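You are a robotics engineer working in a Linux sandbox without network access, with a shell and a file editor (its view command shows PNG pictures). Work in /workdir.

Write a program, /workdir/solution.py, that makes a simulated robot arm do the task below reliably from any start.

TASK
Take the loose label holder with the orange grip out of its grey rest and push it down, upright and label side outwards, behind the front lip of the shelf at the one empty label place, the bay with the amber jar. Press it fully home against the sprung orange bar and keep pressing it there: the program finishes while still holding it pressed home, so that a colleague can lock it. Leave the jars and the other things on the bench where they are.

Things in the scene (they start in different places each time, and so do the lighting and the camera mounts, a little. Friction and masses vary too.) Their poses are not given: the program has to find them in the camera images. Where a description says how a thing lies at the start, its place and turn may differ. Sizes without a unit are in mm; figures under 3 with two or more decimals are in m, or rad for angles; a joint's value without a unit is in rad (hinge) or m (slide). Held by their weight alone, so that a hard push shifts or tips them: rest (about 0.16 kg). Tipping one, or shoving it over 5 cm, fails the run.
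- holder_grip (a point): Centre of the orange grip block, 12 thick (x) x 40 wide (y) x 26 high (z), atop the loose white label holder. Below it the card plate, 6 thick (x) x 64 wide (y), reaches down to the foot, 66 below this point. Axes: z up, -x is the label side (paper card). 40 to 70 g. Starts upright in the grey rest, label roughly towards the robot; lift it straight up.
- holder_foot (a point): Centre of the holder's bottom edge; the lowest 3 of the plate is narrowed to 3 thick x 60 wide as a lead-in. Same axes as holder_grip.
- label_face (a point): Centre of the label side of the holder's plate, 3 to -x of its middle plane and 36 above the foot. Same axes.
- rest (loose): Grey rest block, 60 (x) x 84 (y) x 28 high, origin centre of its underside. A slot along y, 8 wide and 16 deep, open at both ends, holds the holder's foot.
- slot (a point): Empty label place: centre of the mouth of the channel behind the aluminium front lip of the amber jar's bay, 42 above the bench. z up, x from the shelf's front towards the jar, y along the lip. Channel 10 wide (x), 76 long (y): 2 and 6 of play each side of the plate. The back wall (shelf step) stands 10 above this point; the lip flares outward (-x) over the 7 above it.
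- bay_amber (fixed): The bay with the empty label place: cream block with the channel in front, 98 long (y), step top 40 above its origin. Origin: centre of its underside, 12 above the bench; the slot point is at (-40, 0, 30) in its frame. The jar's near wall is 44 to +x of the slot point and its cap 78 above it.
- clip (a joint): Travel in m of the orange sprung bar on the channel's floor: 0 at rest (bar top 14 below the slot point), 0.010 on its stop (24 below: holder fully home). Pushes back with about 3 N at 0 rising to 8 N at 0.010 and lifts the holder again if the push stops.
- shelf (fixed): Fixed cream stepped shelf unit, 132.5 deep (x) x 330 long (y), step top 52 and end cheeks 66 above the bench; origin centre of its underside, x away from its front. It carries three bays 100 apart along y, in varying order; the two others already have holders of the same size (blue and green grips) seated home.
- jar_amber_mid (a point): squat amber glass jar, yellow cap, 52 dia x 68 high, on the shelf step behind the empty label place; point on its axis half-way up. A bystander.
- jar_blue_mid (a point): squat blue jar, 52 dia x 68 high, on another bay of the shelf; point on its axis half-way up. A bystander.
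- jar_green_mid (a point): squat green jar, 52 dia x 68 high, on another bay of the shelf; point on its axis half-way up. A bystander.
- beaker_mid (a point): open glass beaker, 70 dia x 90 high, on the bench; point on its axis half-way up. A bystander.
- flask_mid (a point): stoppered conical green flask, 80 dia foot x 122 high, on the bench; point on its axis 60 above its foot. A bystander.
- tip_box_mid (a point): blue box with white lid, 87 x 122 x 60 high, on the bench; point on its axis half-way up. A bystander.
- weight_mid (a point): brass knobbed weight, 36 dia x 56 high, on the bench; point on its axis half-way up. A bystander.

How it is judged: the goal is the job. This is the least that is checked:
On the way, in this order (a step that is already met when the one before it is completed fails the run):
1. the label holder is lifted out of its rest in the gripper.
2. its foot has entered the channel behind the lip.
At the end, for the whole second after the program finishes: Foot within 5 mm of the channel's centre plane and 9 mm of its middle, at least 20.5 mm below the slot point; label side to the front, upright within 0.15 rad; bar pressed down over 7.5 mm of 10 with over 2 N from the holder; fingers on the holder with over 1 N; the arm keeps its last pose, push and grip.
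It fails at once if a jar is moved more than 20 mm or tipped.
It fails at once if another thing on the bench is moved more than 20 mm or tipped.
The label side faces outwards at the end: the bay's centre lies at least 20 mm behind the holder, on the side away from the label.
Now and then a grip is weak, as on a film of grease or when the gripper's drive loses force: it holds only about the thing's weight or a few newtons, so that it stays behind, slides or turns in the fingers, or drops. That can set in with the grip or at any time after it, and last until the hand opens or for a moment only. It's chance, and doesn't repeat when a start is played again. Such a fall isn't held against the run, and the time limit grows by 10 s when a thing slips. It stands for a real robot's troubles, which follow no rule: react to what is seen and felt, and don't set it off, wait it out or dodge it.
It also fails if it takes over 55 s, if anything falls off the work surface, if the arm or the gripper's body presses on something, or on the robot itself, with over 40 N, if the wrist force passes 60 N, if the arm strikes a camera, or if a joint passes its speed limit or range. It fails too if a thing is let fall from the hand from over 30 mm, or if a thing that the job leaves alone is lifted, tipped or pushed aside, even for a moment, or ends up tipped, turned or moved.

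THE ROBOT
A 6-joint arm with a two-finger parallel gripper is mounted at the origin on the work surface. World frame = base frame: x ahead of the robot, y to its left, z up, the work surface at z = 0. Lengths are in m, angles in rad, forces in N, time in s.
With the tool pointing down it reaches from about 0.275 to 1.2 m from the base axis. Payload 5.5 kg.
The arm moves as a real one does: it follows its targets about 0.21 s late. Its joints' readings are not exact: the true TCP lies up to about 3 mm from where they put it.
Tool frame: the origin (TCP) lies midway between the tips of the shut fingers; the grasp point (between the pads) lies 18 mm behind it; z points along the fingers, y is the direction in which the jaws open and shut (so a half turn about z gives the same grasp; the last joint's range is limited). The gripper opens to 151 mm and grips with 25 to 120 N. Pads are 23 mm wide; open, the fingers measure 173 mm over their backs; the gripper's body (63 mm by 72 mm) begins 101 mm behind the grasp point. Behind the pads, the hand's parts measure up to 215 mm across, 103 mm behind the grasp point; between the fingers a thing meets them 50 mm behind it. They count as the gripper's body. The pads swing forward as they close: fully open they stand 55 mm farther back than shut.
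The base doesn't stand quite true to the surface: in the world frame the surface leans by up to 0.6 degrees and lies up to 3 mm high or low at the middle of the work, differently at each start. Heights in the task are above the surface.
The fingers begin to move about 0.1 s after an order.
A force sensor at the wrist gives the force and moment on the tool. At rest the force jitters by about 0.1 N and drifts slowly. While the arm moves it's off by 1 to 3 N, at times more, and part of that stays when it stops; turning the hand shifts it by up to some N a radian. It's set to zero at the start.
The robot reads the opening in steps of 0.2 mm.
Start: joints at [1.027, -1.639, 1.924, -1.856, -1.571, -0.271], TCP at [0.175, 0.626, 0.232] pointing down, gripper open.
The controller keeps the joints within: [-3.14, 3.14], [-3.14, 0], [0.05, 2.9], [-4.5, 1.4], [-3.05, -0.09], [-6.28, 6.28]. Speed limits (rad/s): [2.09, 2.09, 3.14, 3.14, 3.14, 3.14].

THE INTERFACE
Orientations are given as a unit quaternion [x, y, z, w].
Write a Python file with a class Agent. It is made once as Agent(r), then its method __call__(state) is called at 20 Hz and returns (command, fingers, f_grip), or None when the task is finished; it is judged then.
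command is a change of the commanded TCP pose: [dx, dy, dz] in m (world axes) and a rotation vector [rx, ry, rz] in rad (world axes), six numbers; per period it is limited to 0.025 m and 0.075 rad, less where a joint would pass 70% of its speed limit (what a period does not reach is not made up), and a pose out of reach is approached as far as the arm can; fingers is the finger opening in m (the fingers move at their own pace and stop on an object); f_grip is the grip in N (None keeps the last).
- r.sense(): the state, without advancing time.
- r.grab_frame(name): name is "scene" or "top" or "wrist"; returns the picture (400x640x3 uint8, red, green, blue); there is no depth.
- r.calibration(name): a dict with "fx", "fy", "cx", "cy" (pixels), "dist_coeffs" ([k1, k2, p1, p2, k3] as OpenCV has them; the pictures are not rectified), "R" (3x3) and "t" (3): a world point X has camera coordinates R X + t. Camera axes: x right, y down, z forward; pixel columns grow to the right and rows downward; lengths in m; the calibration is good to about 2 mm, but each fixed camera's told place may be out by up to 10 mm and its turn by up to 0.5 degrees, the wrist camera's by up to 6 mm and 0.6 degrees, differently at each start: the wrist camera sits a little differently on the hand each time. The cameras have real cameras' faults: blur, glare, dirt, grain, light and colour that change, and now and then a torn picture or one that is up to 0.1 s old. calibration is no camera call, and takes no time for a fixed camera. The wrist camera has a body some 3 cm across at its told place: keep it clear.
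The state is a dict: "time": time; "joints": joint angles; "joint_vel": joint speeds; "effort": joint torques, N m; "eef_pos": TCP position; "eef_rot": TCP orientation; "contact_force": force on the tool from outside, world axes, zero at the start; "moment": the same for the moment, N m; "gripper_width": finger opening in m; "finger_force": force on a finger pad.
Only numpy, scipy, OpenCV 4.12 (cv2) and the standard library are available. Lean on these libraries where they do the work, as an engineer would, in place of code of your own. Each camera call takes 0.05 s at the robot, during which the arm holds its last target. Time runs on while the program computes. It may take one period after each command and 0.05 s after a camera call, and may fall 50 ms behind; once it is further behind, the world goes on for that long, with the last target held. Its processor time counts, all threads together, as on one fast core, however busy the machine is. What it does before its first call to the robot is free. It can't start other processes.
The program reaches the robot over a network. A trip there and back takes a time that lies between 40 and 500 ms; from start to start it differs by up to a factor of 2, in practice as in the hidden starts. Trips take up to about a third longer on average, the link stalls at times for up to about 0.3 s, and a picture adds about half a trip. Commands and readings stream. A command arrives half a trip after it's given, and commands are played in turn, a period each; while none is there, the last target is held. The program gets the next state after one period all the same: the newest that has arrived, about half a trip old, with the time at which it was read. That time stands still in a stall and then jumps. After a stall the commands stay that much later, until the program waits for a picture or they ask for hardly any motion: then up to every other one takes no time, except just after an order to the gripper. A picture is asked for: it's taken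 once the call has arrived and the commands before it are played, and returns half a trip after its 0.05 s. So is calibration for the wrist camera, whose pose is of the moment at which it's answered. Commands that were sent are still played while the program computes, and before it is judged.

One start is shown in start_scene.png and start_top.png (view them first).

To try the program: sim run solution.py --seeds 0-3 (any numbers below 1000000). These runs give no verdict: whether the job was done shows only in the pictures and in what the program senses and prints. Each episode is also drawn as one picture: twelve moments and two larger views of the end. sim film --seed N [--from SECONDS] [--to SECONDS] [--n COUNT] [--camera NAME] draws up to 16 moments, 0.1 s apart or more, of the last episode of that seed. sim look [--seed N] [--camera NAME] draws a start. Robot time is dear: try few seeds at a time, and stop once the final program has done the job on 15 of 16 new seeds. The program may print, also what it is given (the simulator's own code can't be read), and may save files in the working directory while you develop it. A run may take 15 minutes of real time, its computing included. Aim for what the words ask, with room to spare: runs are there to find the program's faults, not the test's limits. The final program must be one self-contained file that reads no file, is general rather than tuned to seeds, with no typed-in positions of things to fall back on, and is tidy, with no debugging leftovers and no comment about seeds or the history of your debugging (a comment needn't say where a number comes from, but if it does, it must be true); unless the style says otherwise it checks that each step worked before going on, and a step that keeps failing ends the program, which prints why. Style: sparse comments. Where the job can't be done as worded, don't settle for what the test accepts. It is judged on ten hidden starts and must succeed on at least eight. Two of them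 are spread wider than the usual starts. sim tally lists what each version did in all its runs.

```bash
cd /workdir; ls -la; sim --help; nproc; python3 -c "import cv2,scipy;print(cv2.__version__,scipy.__version__)"
```

View /workdir/start_scene.png

View /workdir/start_top.png

```text
total 528
drwxr-xr-x  3 agent agent   4096 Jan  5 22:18 .
drwxr-xr-x 23 root  root    4096 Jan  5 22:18 ..
drwxr-xr-x  2 agent agent   4096 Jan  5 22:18 pics
-rw-r--r--  1 agent agent 294877 Jan  1  1970 start_scene.png
-rw-r--r--  1 agent agent 230304 Jan  1  1970 start_top.png
usage: sim [-h] {run,look,film,tally} ...

positional arguments:
  {run,look,film,tally}

options:
  -h, --help            show this help message and exit
4
4.12.0 1.16.1
```

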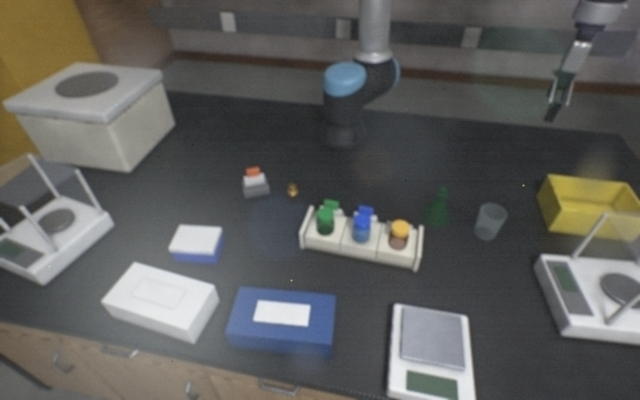

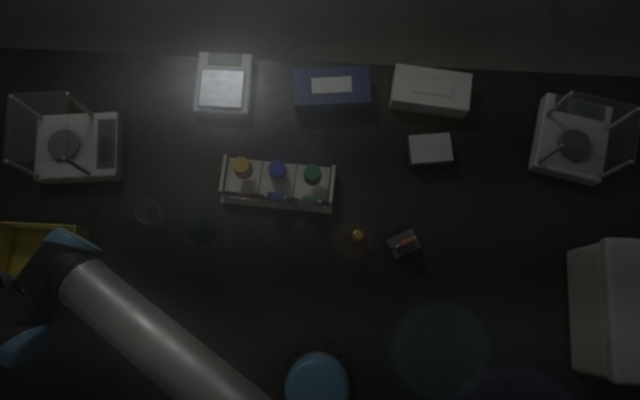

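```bash
cd /workdir; for c in run look film tally; do sim $c --help; done; for s in 1 2 3 4 5 6; do sim look --seed $s --camera top; done; sim look --seed 1 --camera wrist; ls pics
```

```text
usage: sim run [-h] [--seeds SEEDS] [--film] program

positional arguments:
  program

options:
  -h, --help     show this help message and exit
  --seeds SEEDS
  --film
usage: sim look [-h] [--seed SEED] [--camera CAMERA]

options:
  -h, --help       show this help message and exit
  --seed SEED
  --camera CAMERA
usage: sim film [-h] [--seed SEED] [--from START] [--to STOP] [--n N]
                [--camera CAMERA]

options:
  -h, --help       show this help message and exit
  --seed SEED
  --from START
  --to STOP
  --n N
  --camera CAMERA
usage: sim tally [-h] [program]

positional arguments:
  program

options:
  -h, --help  show this help message and exit
picture: /workdir/pics/look_1.png
picture: /workdir/pics/look_2.png
picture: /workdir/pics/look_3.png
picture: /workdir/pics/look_4.png
picture: /workdir/pics/look_5.png
picture: /workdir/pics/look_6.png
picture: /workdir/pics/look_7.png
look_1.png
look_2.png
look_3.png
look_4.png
look_5.png
look_6.png
look_7.png
```

```bash
cd /workdir; python3 -c "
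import cv2,numpy as np
I=[cv2.imread(f'pics/look_{i}.png') for i in range(1,8)]
print([i.shape for i in I])
I=[cv2.resize(i,(640,400)) for i in I]+[np.zeros((400,640,3),np.uint8)]
cv2.imwrite('m.png',np.vstack([np.hstack(I[i:i+2]) for i in range(0,8,2)]))"
```

View /workdir/m.png

```text
[(400, 640, 3), (400, 640, 3), (400, 640, 3), (400, 640, 3), (400, 640, 3), (400, 640, 3), (400, 640, 3)]
```

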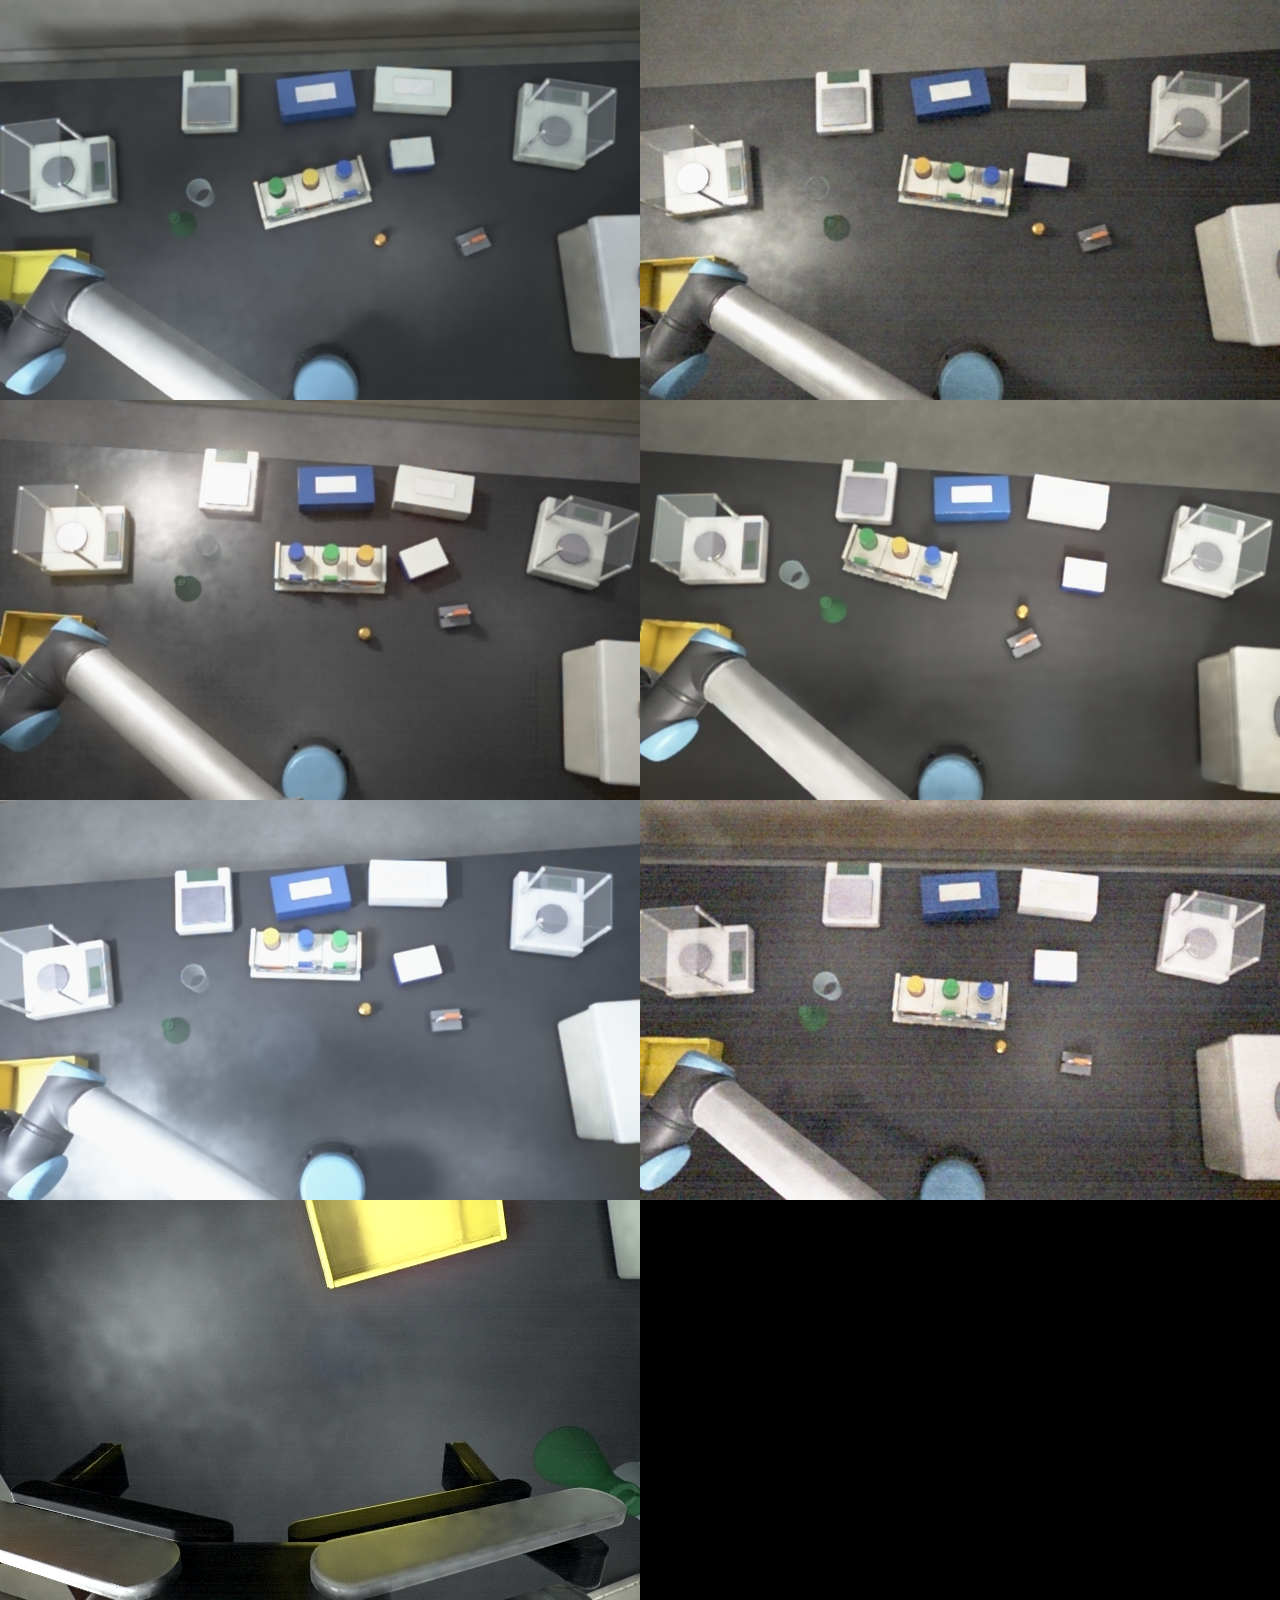

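```bash
cd /workdir; mkdir -p d; cat > probe0.py <<'E'
import numpy as np, cv2, pickle, time
from scipy.spatial.transform import Rotation as Rot
np.set_printoptions(precision=4,suppress=True,linewidth=150)
class Agent:
    def __init__(s,r):
        s.r=r; s.g=s.run()
    def __call__(s,st):
        s.s=st
        return next(s.g,None)
    def run(s):
        r=s.r; print(s.s); D={}
        for n in ('top','scene','wrist'):
            c=r.calibration(n); print(r.sense()['time']); im=r.grab_frame(n); print(n,c,-np.array(c['R']).T@c['t'],r.sense()['time'])
            D[n]=(im,c)
        R=Rot.from_quat(s.s['eef_rot']).as_matrix(); print(R)
        print(R.T@np.array(c['R']).T, R.T@(-np.array(c['R']).T@c['t']-s.s['eef_pos']))
        pickle.dump(D,open('d/p0_%d.pkl'%(time.time()*1000),'wb'))
        for i in range(50):
            yield [0.01 if i<10 else 0,0,0,0,0,0],0.0,40
            print(i,s.s['time'],np.array(s.s['eef_pos']),s.s['gripper_width'],s.s['finger_force'],np.array(s.s['contact_force']))
        c=r.calibration('wrist');R=Rot.from_quat(s.s['eef_rot']).as_matrix()
        print(R.T@np.array(c['R']).T, R.T@(-np.array(c['R']).T@c['t']-s.s['eef_pos']))
        cv2.imwrite('d/closed.png',r.grab_frame('wrist')[...,::-1])
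E
time sim run probe0.py --seeds 1
```

```text
seed 1: ran (4.6 s)
  peaks (forces smoothed over 0.04 s; joint_speed as a share of its limit): {'wrist_N': 1.66, 'joint_speed': 0.12}
  printed:
    {'time': 0.0, 'joints': array([ 1.027 , -1.6387,  1.9242, -1.8563, -1.5708, -0.271 ]), 'joint_vel': array([-0.0004,  0.0003, -0.0013, -0.0002,  0.0022,  0.0014]), 'effort': array([ -0.4435, -40.0762, -47.2484,  -4.5384,  -0.0324,   0.0038]), 'eef_pos': array([0.1751, 0.626 , 0.232 ]), 'eef_rot': array([0.7967, 0.6044, 0.    , 0.    ]), 'contact_force': array([0., 0., 0.]), 'moment': array([0.0068, 0.0045, 0.0026]), 'finger_force': 0.0, 'gripper_width': 0.15087599999999998}
    0.0
    top {'fx': 536.05, 'fy': 536.05, 'cx': 319.5, 'cy': 199.5, 'dist_coeffs': array([0., 0., 0., 0., 0.]), 'R': array([[-0.0339, -0.9994, -0.0117],
           [-0.9744,  0.0357, -0.2219],
           [ 0.2222,  0.0038, -0.975 ]]), 't': array([0.0331, 0.4969, 1.5116])} [0.1494 0.0095 1.5844] 0.1167
    0.1167
    scene {'fx': 363.35555555555555, 'fy': 363.35555555555555, 'cx': 319.5, 'cy': 199.5, 'dist_coeffs': array([-0.05,  0.06,  0.  ,  0.  ,  0.  ]), 'R': array([[-0.1668,  0.9859,  0.0097],
           [ 0.6804,  0.1223, -0.7226],
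           [-0.7136, -0.1139, -0.6912]]), 't': array([ 0.0638, -0.29  ,  1.4328])} [1.2304 0.1357 0.7801] 0.2667
    0.3333
    wrist {'fx': 391.94, 'fy': 391.44, 'cx': 323.34, 'cy': 202.84, 'dist_coeffs': array([-0.053 ,  0.0597, -0.    ,  0.0013, -0.0202]), 'R': array([[ 0.9629, -0.27  , -0.0013],
           [-0.2567, -0.917 ,  0.3054],
           [-0.0837, -0.2937, -0.9522]]), 't': array([-0.0152,  0.5582,  0.6564])} [0.2129 0.7005 0.4545] 0.5
    [[ 0.2694  0.963   0.    ]
     [ 0.963  -0.2694  0.    ]
     [ 0.      0.     -1.    ]]
    [[-0.0006 -0.9522 -0.3054]
     [ 1.     -0.0002 -0.0014]
     [ 0.0013 -0.3054  0.9522]] [ 0.082   0.0163 -0.2225]
    0 0.55 [0.1751 0.626  0.232 ] 0.15087599999999998 0.0 [-0.0085 -0.0039  0.1231]
    1 0.6 [0.1751 0.626  0.232 ] 0.15087599999999998 0.0 [-0.0056 -0.0766  0.041 ]
    2 0.65 [0.1753 0.626  0.232 ] 0.15087599999999998 0.0 [-1.3489  0.0854 -0.1729]
    3 0.7 [0.177  0.626  0.2321] 0.14790599999999998 0.0 [-1.4921  0.0381 -0.4596]
    4 0.75 [0.1807 0.626  0.2321] 0.142758 0.0 [-1.4618  0.3585 -0.9118]
    5 0.8 [0.1865 0.6261 0.2321] 0.13662 0.0 [-1.3608 -0.2868  0.0716]
    6 0.85 [0.1938 0.6261 0.2321] 0.129492 0.0 [-1.2128 -0.2281 -0.2445]
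    7 0.9 [0.2021 0.6262 0.2321] 0.121572 0.0 [-0.5694  0.3382 -0.0228]
    8 0.95 [0.211  0.6263 0.2321] 0.11285999999999999 0.0 [-0.2459  0.1789 -0.0117]
    9 1.0 [0.2204 0.6263 0.2321] 0.10335599999999999 0.0 [-0.2317 -0.2078  0.7019]
    10 1.05 [0.23   0.6263 0.2321] 0.09305999999999999 0.0 [-0.8534 -0.0989  0.6819]
    11 1.1 [0.2398 0.6263 0.2321] 0.083358 0.0 [-0.9009  0.1281 -0.4089]
    12 1.15 [0.2496 0.6263 0.2321] 0.07524 0.0 [ 0.1137 -0.291  -1.0938]
    13 1.1917 [0.2569 0.6263 0.2321] 0.068508 0.0 [ 1.4671  0.1432 -0.5627]
    14 1.25 [0.2643 0.6262 0.232 ] 0.059202 0.0 [ 1.6017  0.1499 -0.0993]
    15 1.3 [0.2684 0.6261 0.232 ] 0.051084 0.0 [0.8831 0.1079 0.545 ]
    16 1.35 [0.271  0.6261 0.2319] 0.043163999999999994 0.0 [ 0.6822 -0.0483  0.0539]
    17 1.4 [0.2727 0.626  0.232 ] 0.035244 0.0 [ 0.6016  0.1074 -0.0304]
    18 1.45 [0.2737 0.626  0.232 ] 0.027125999999999997 0.0 [ 0.5066  0.234  -0.2194]
    19 1.4667 [0.2739 0.626  0.232 ] 0.024551999999999997 0.0 [ 0.2727  0.2509 -0.2338]
    20 1.55 [0.2746 0.626  0.232 ] 0.011087999999999999 0.0 [0.1698 0.108  0.1053]
    21 1.6 [0.2748 0.626  0.232 ] 0.003168 0.0 [-0.0298  0.2165 -0.1051]
    22 1.65 [0.2749 0.626  0.232 ] 0.0 0.0 [0.0034 0.2237 0.0129]
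    23 1.7 [0.275 0.626 0.232] 0.0 0.0 [-0.0121  0.0486  0.0096]
    24 1.7417 [0.2751 0.626  0.232 ] 0.0 0.0 [-0.0379  0.0485  0.0316]
    25 1.7917 [0.2751 0.626  0.232 ] -0.0 0.0 [-0.0923  0.1169  0.0617]
    26 1.85 [0.2751 0.626  0.232 ] 0.0 0.0 [0.0137 0.107  0.1105]
    27 1.9 [0.2751 0.626  0.232 ] 0.0 0.0 [ 0.0914  0.0488 -0.0024]
    28 1.95 [0.2751 0.626  0.232 ] 0.0 0.0 [0.0259 0.1026 0.0274]
    29 2.0 [0.2751 0.626  0.232 ] -0.0 0.0 [0.0092 0.0422 0.0328]
    30 2.05 [0.2751 0.626  0.232 ] -0.0 0.0 [0.0262 0.1544 0.1018]
    31 2.1 [0.2751 0.626  0.232 ] -0.0 0.0 [0.0096 0.0766 0.2368]
    32 2.1417 [0.2751 0.626  0.232 ] 0.0 0.0 [-0.0241  0.1695  0.1049]
    33 2.2 [0.2751 0.626  0.232 ] -0.0 0.0 [-0.0094  0.0243  0.0281]
    34 2.25 [0.2751 0.626  0.232 ] 0.0 0.0 [-0.0337  0.0339  0.0447]
    35 2.3 [0.2751 0.626  0.232 ] -0.0 0.0 [ 0.0808  0.1086 -0.0101]
    36 2.35 [0.2751 0.626  0.232 ] 0.0 0.0 [-0.0062  0.0286  0.0469]
    37 2.4 [0.2751 0.626  0.232 ] -0.0 0.0 [-0.1105  0.04    0.1221]
    38 2.45 [0.2751 0.626  0.232 ] -0.0 0.0 [-0.0097  0.1082  0.0521]
    39 2.5 [0.2751 0.626  0.232 ] -0.0 0.0 [-0.0159  0.0405  0.0813]
    40 2.55 [0.2751 0.626  0.232 ] -0.0 0.0 [-0.0244  0.0666  0.0112]
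    41 2.6 [0.2751 0.626  0.232 ] 0.0 0.0 [-0.0254  0.0186 -0.0458]
    42 2.65 [0.2751 0.626  0.232 ] 0.0 0.0 [-0.0681  0.123   0.0893]
    43 2.7 [0.2751 0.626  0.232 ] 0.0 0.0 [-0.0646  0.1237  0.0732]
    44 2.7417 [0.2751 0.626  0.232 ] -0.0 0.0 [-0.0173 -0.0429 -0.028 ]
    45 2.8 [0.2751 0.626  0.232 ] 0.0 0.0 [-0.0248  0.0623  0.0441]
    46 2.85 [0.2751 0.626  0.232 ] -0.0 0.0 [0.0597 0.0738 0.1003]
    47 2.9 [0.2751 0.626  0.232 ] 0.0 0.0 [-0.023   0.068  -0.0195]
    48 2.9417 [0.2751 0.626  0.232 ] 0.0 0.0 [-0.1132  0.0717  0.0671]
    49 2.9917 [0.2751 0.626  0.232 ] 0.0 0.0 [-0.0406  0.0477  0.0723]
    [[-0.0006 -0.9522 -0.3054]
     [ 1.     -0.0002 -0.0015]
     [ 0.0013 -0.3054  0.9522]] [ 0.082   0.0163 -0.2225]
seed 1 drawn, picture: /workdir/pics/film_1_1.png
1 run

real	0m5.497s
user	0m0.022s
sys	0m0.008s
```

View /workdir/pics/film_1_1.png

View /workdir/d/closed.png

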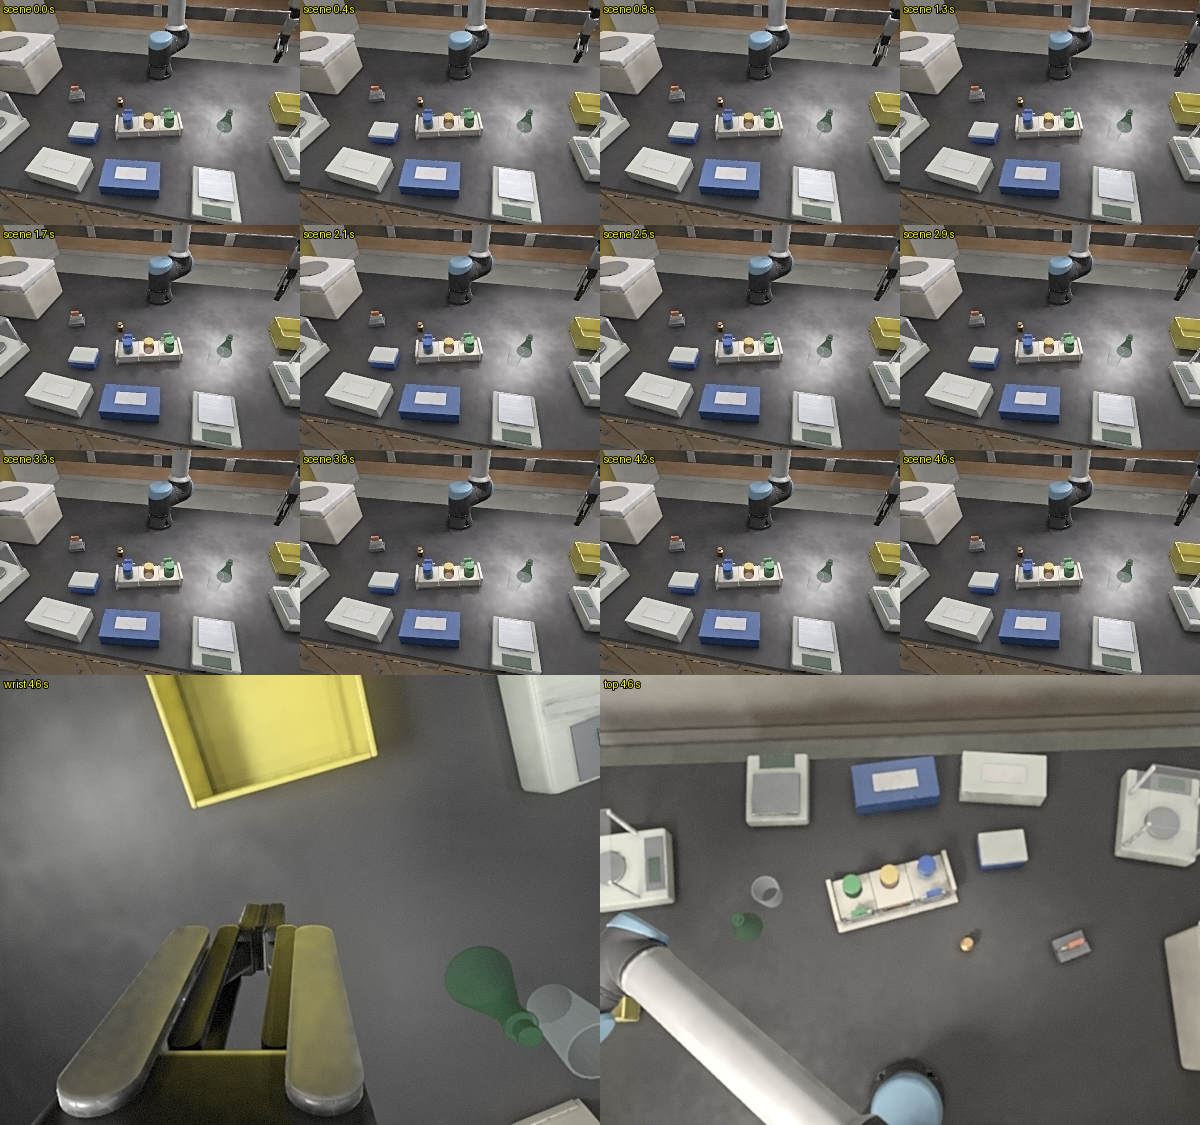

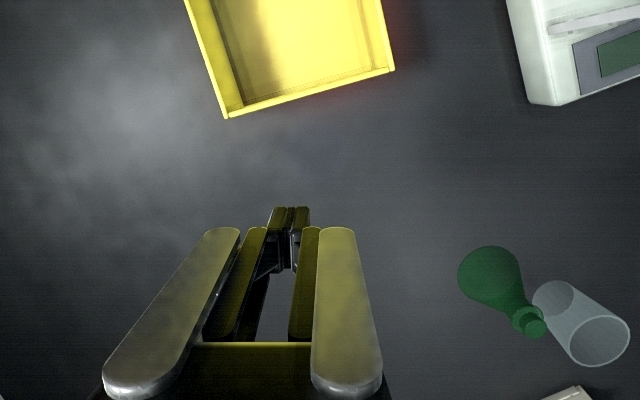

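```bash
cd /workdir; python3 -c "
import cv2,numpy as np
I=[cv2.imread(f'pics/look_{i}.png') for i in range(1,7)]+[cv2.imread('start_top.png'),cv2.imread('start_scene.png')]
I=[cv2.resize(i[115:285,195:505],None,fx=3,fy=3,interpolation=cv2.INTER_CUBIC) for i in I]
cv2.imwrite('m.png',np.vstack([np.hstack(I[i:i+2]) for i in range(0,8,2)]))"
```

View /workdir/m.png

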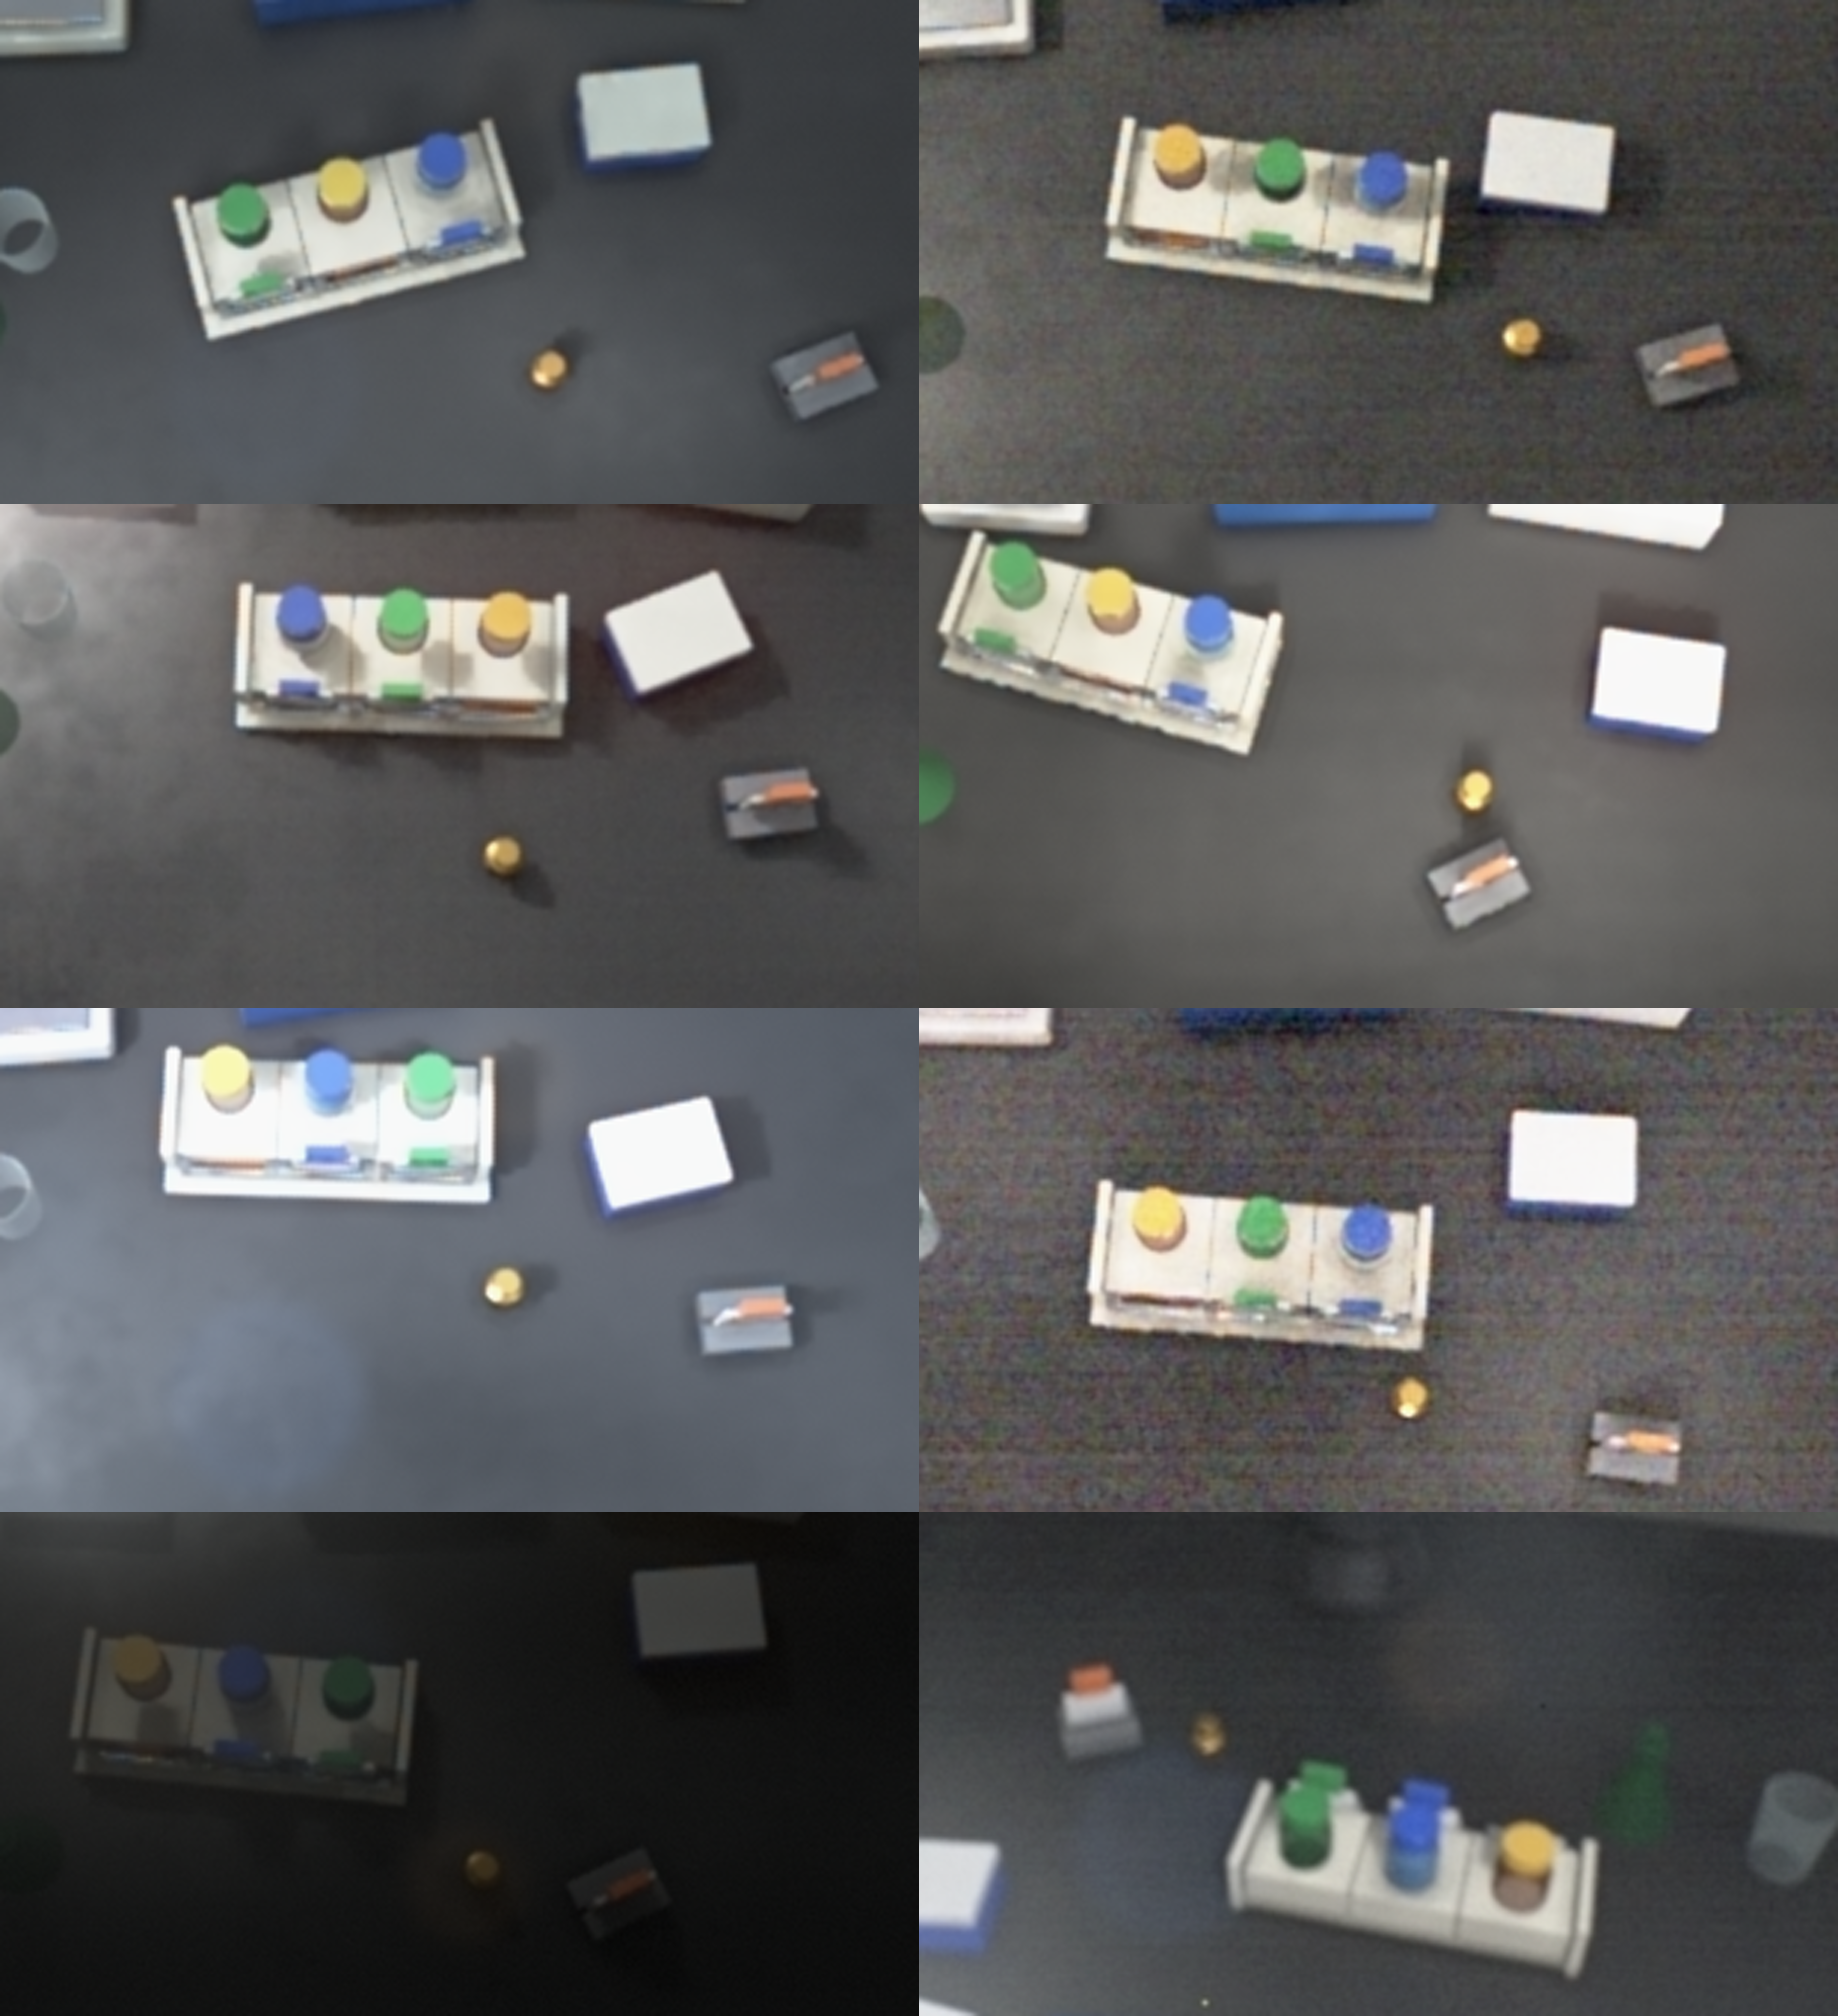

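```bash
cd /workdir; cat > probe1.py <<'E'
import numpy as np, cv2, pickle, time
from scipy.spatial.transform import Rotation as Rot
np.set_printoptions(precision=4,suppress=True,linewidth=150)
def back(c,uv,z):
    R=np.array(c['R']);o=-R.T@c['t'];d=R.T@[(uv[0]-c['cx'])/c['fx'],(uv[1]-c['cy'])/c['fy'],1];return o+d*(z-o[2])/d[2]
def down(y): return Rot.from_euler('z',y).as_matrix()@np.array([[0,1,0],[1,0,0],[0,0,-1.]])
class Agent:
    def __init__(s,r):
        s.r=r; s.g=s.run()
    def __call__(s,st):
        s.s=st
        return next(s.g,None)
    def move(s,p,R):
        d=p-s.p; w=Rot.from_matrix(R@s.R.T).as_rotvec()
        n=int(max(10,np.linalg.norm(d)/0.013,np.linalg.norm(w)/0.04))
        u=np.linspace(0,1,n+1);u=u*u*(3-2*u)
        for k in np.diff(u): yield np.r_[d*k,w*k],s.f,40
        s.p,s.R=p,R
        for i in range(12): yield np.zeros(6),s.f,40
    def snap(s):
        im=s.r.grab_frame('wrist');c=s.r.calibration('wrist');s.D.append((im,c,s.r.sense()));print(s.s['time'],s.s['eef_pos']-s.p,s.s['joints'],s.s['contact_force'])
        cv2.imwrite('d/v%d.png'%len(s.D),im[...,::-1])
    def run(s):
        r=s.r; s.D=[]; c=r.calibration('top'); s.f=0.151
        s.p=np.array(s.s['eef_pos']);s.R=Rot.from_quat(s.s['eef_rot']).as_matrix()
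        g=back(c,(477,238),.085);sl=back(c,(316,205),.04);d=back(c,(276,186),.12)-back(c,(343,168),.12);yaw=np.arctan2(-d[0],d[1])
        print(g,sl,yaw);Z=Rot.from_euler('z',yaw).as_matrix()
        yield from s.move(s.p+[0.1,-0.1,0.05],s.R)
        yield from s.move(sl+Z@[0.03,0,0.12],down(yaw+np.pi/2));s.snap()
        yield from s.move(sl+Z@[0.08,0,0.10],down(yaw+np.pi/2));s.snap()
        yield from s.move(sl+Z@[-0.016,0,0.10],down(yaw));s.snap()
        yield from s.move(sl+Z@[-0.016,0,0.05],down(yaw));s.snap()
        yield from s.move(sl+Z@[0,0,0.14],down(yaw));s.snap()
        yield from s.move(g+[0,0,0.06],down(.4+np.pi/2));s.snap()
        yield from s.move(g+[0,0,0.0],down(.4+np.pi/2));s.snap()
        yield from s.move(g+[0,0,0.0],down(.4));s.snap()
        yield from s.move(g+[0,0,0.04],down(.4))
        s.f=.05
        yield from s.move(g+[0,0,0.04],down(.4));s.snap()
        s.f=0
        yield from s.move(g+[0,0,0.04],down(.4));s.snap()
        pickle.dump(s.D,open('d/p1.pkl','wb'))
E
sim run probe1.py --seeds 1; python3 -c "
import cv2,numpy as np
I=[cv2.imread(f'd/v{i}.png') for i in range(1,11)]
cv2.imwrite('m.png',np.vstack([np.hstack(I[i:i+2]) for i in range(0,10,2)]))"
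```

View /workdir/m.png

```text
seed 1: ran (23.55 s)
  peaks (forces smoothed over 0.04 s; joint_speed as a share of its limit): {'wrist_N': 2.51, 'joint_speed': 0.6}
  printed:
    [ 0.3639 -0.4236  0.085 ] [0.4851 0.0265 0.04  ] 0.2346565629378396
    4.2667 [-0.      0.0001  0.    ] [-0.2792 -1.8438  2.2233 -1.9503 -1.5708 -3.6551] [-0.0497  1.1052 -0.1177]
    5.625 [-0.0001 -0.      0.    ] [-0.2334 -1.7314  2.1774 -2.0168 -1.5708 -3.6096] [-0.2007  0.9978  0.0605]
    8.4 [ 0.  0. -0.] [-0.3306 -1.9232  2.3122 -1.9598 -1.5708 -2.1366] [0.3876 0.3393 0.1656]
    9.7333 [-0.      0.      0.0001] [-0.3307 -1.874   2.3788 -2.0755 -1.5708 -2.1361] [0.2974 0.3511 0.2542]
    11.0667 [ 0.     -0.     -0.0002] [-0.3117 -1.9188  2.2353 -1.8874 -1.5708 -2.1172] [ 0.2501  0.3837 -0.0276]
    14.05 [ 0.      0.0001 -0.    ] [-1.1778 -1.7474  2.1806 -2.004  -1.5708 -4.719 ] [-0.0513  1.1888 -0.0554]
    15.3833 [-0.      0.      0.0001] [-1.1779 -1.6888  2.252  -2.1339 -1.5708 -4.7195] [0.0238 0.9015 0.0538]
    18.1917 [ 0. -0.  0.] [-1.1779 -1.6887  2.2522 -2.1343 -1.5708 -3.1492] [0.275  0.3364 0.2091]
    20.6417 [ 0. -0.  0.] [-1.1779 -1.7296  2.2054 -2.0465 -1.5708 -3.1487] [ 0.3749  0.2863 -0.1866]
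    21.9833 [ 0. -0.  0.] [-1.1779 -1.7297  2.2054 -2.0466 -1.5708 -3.1487] [ 0.3461  0.2813 -0.1151]
seed 1 drawn, picture: /workdir/pics/film_2_1.png
1 run
```

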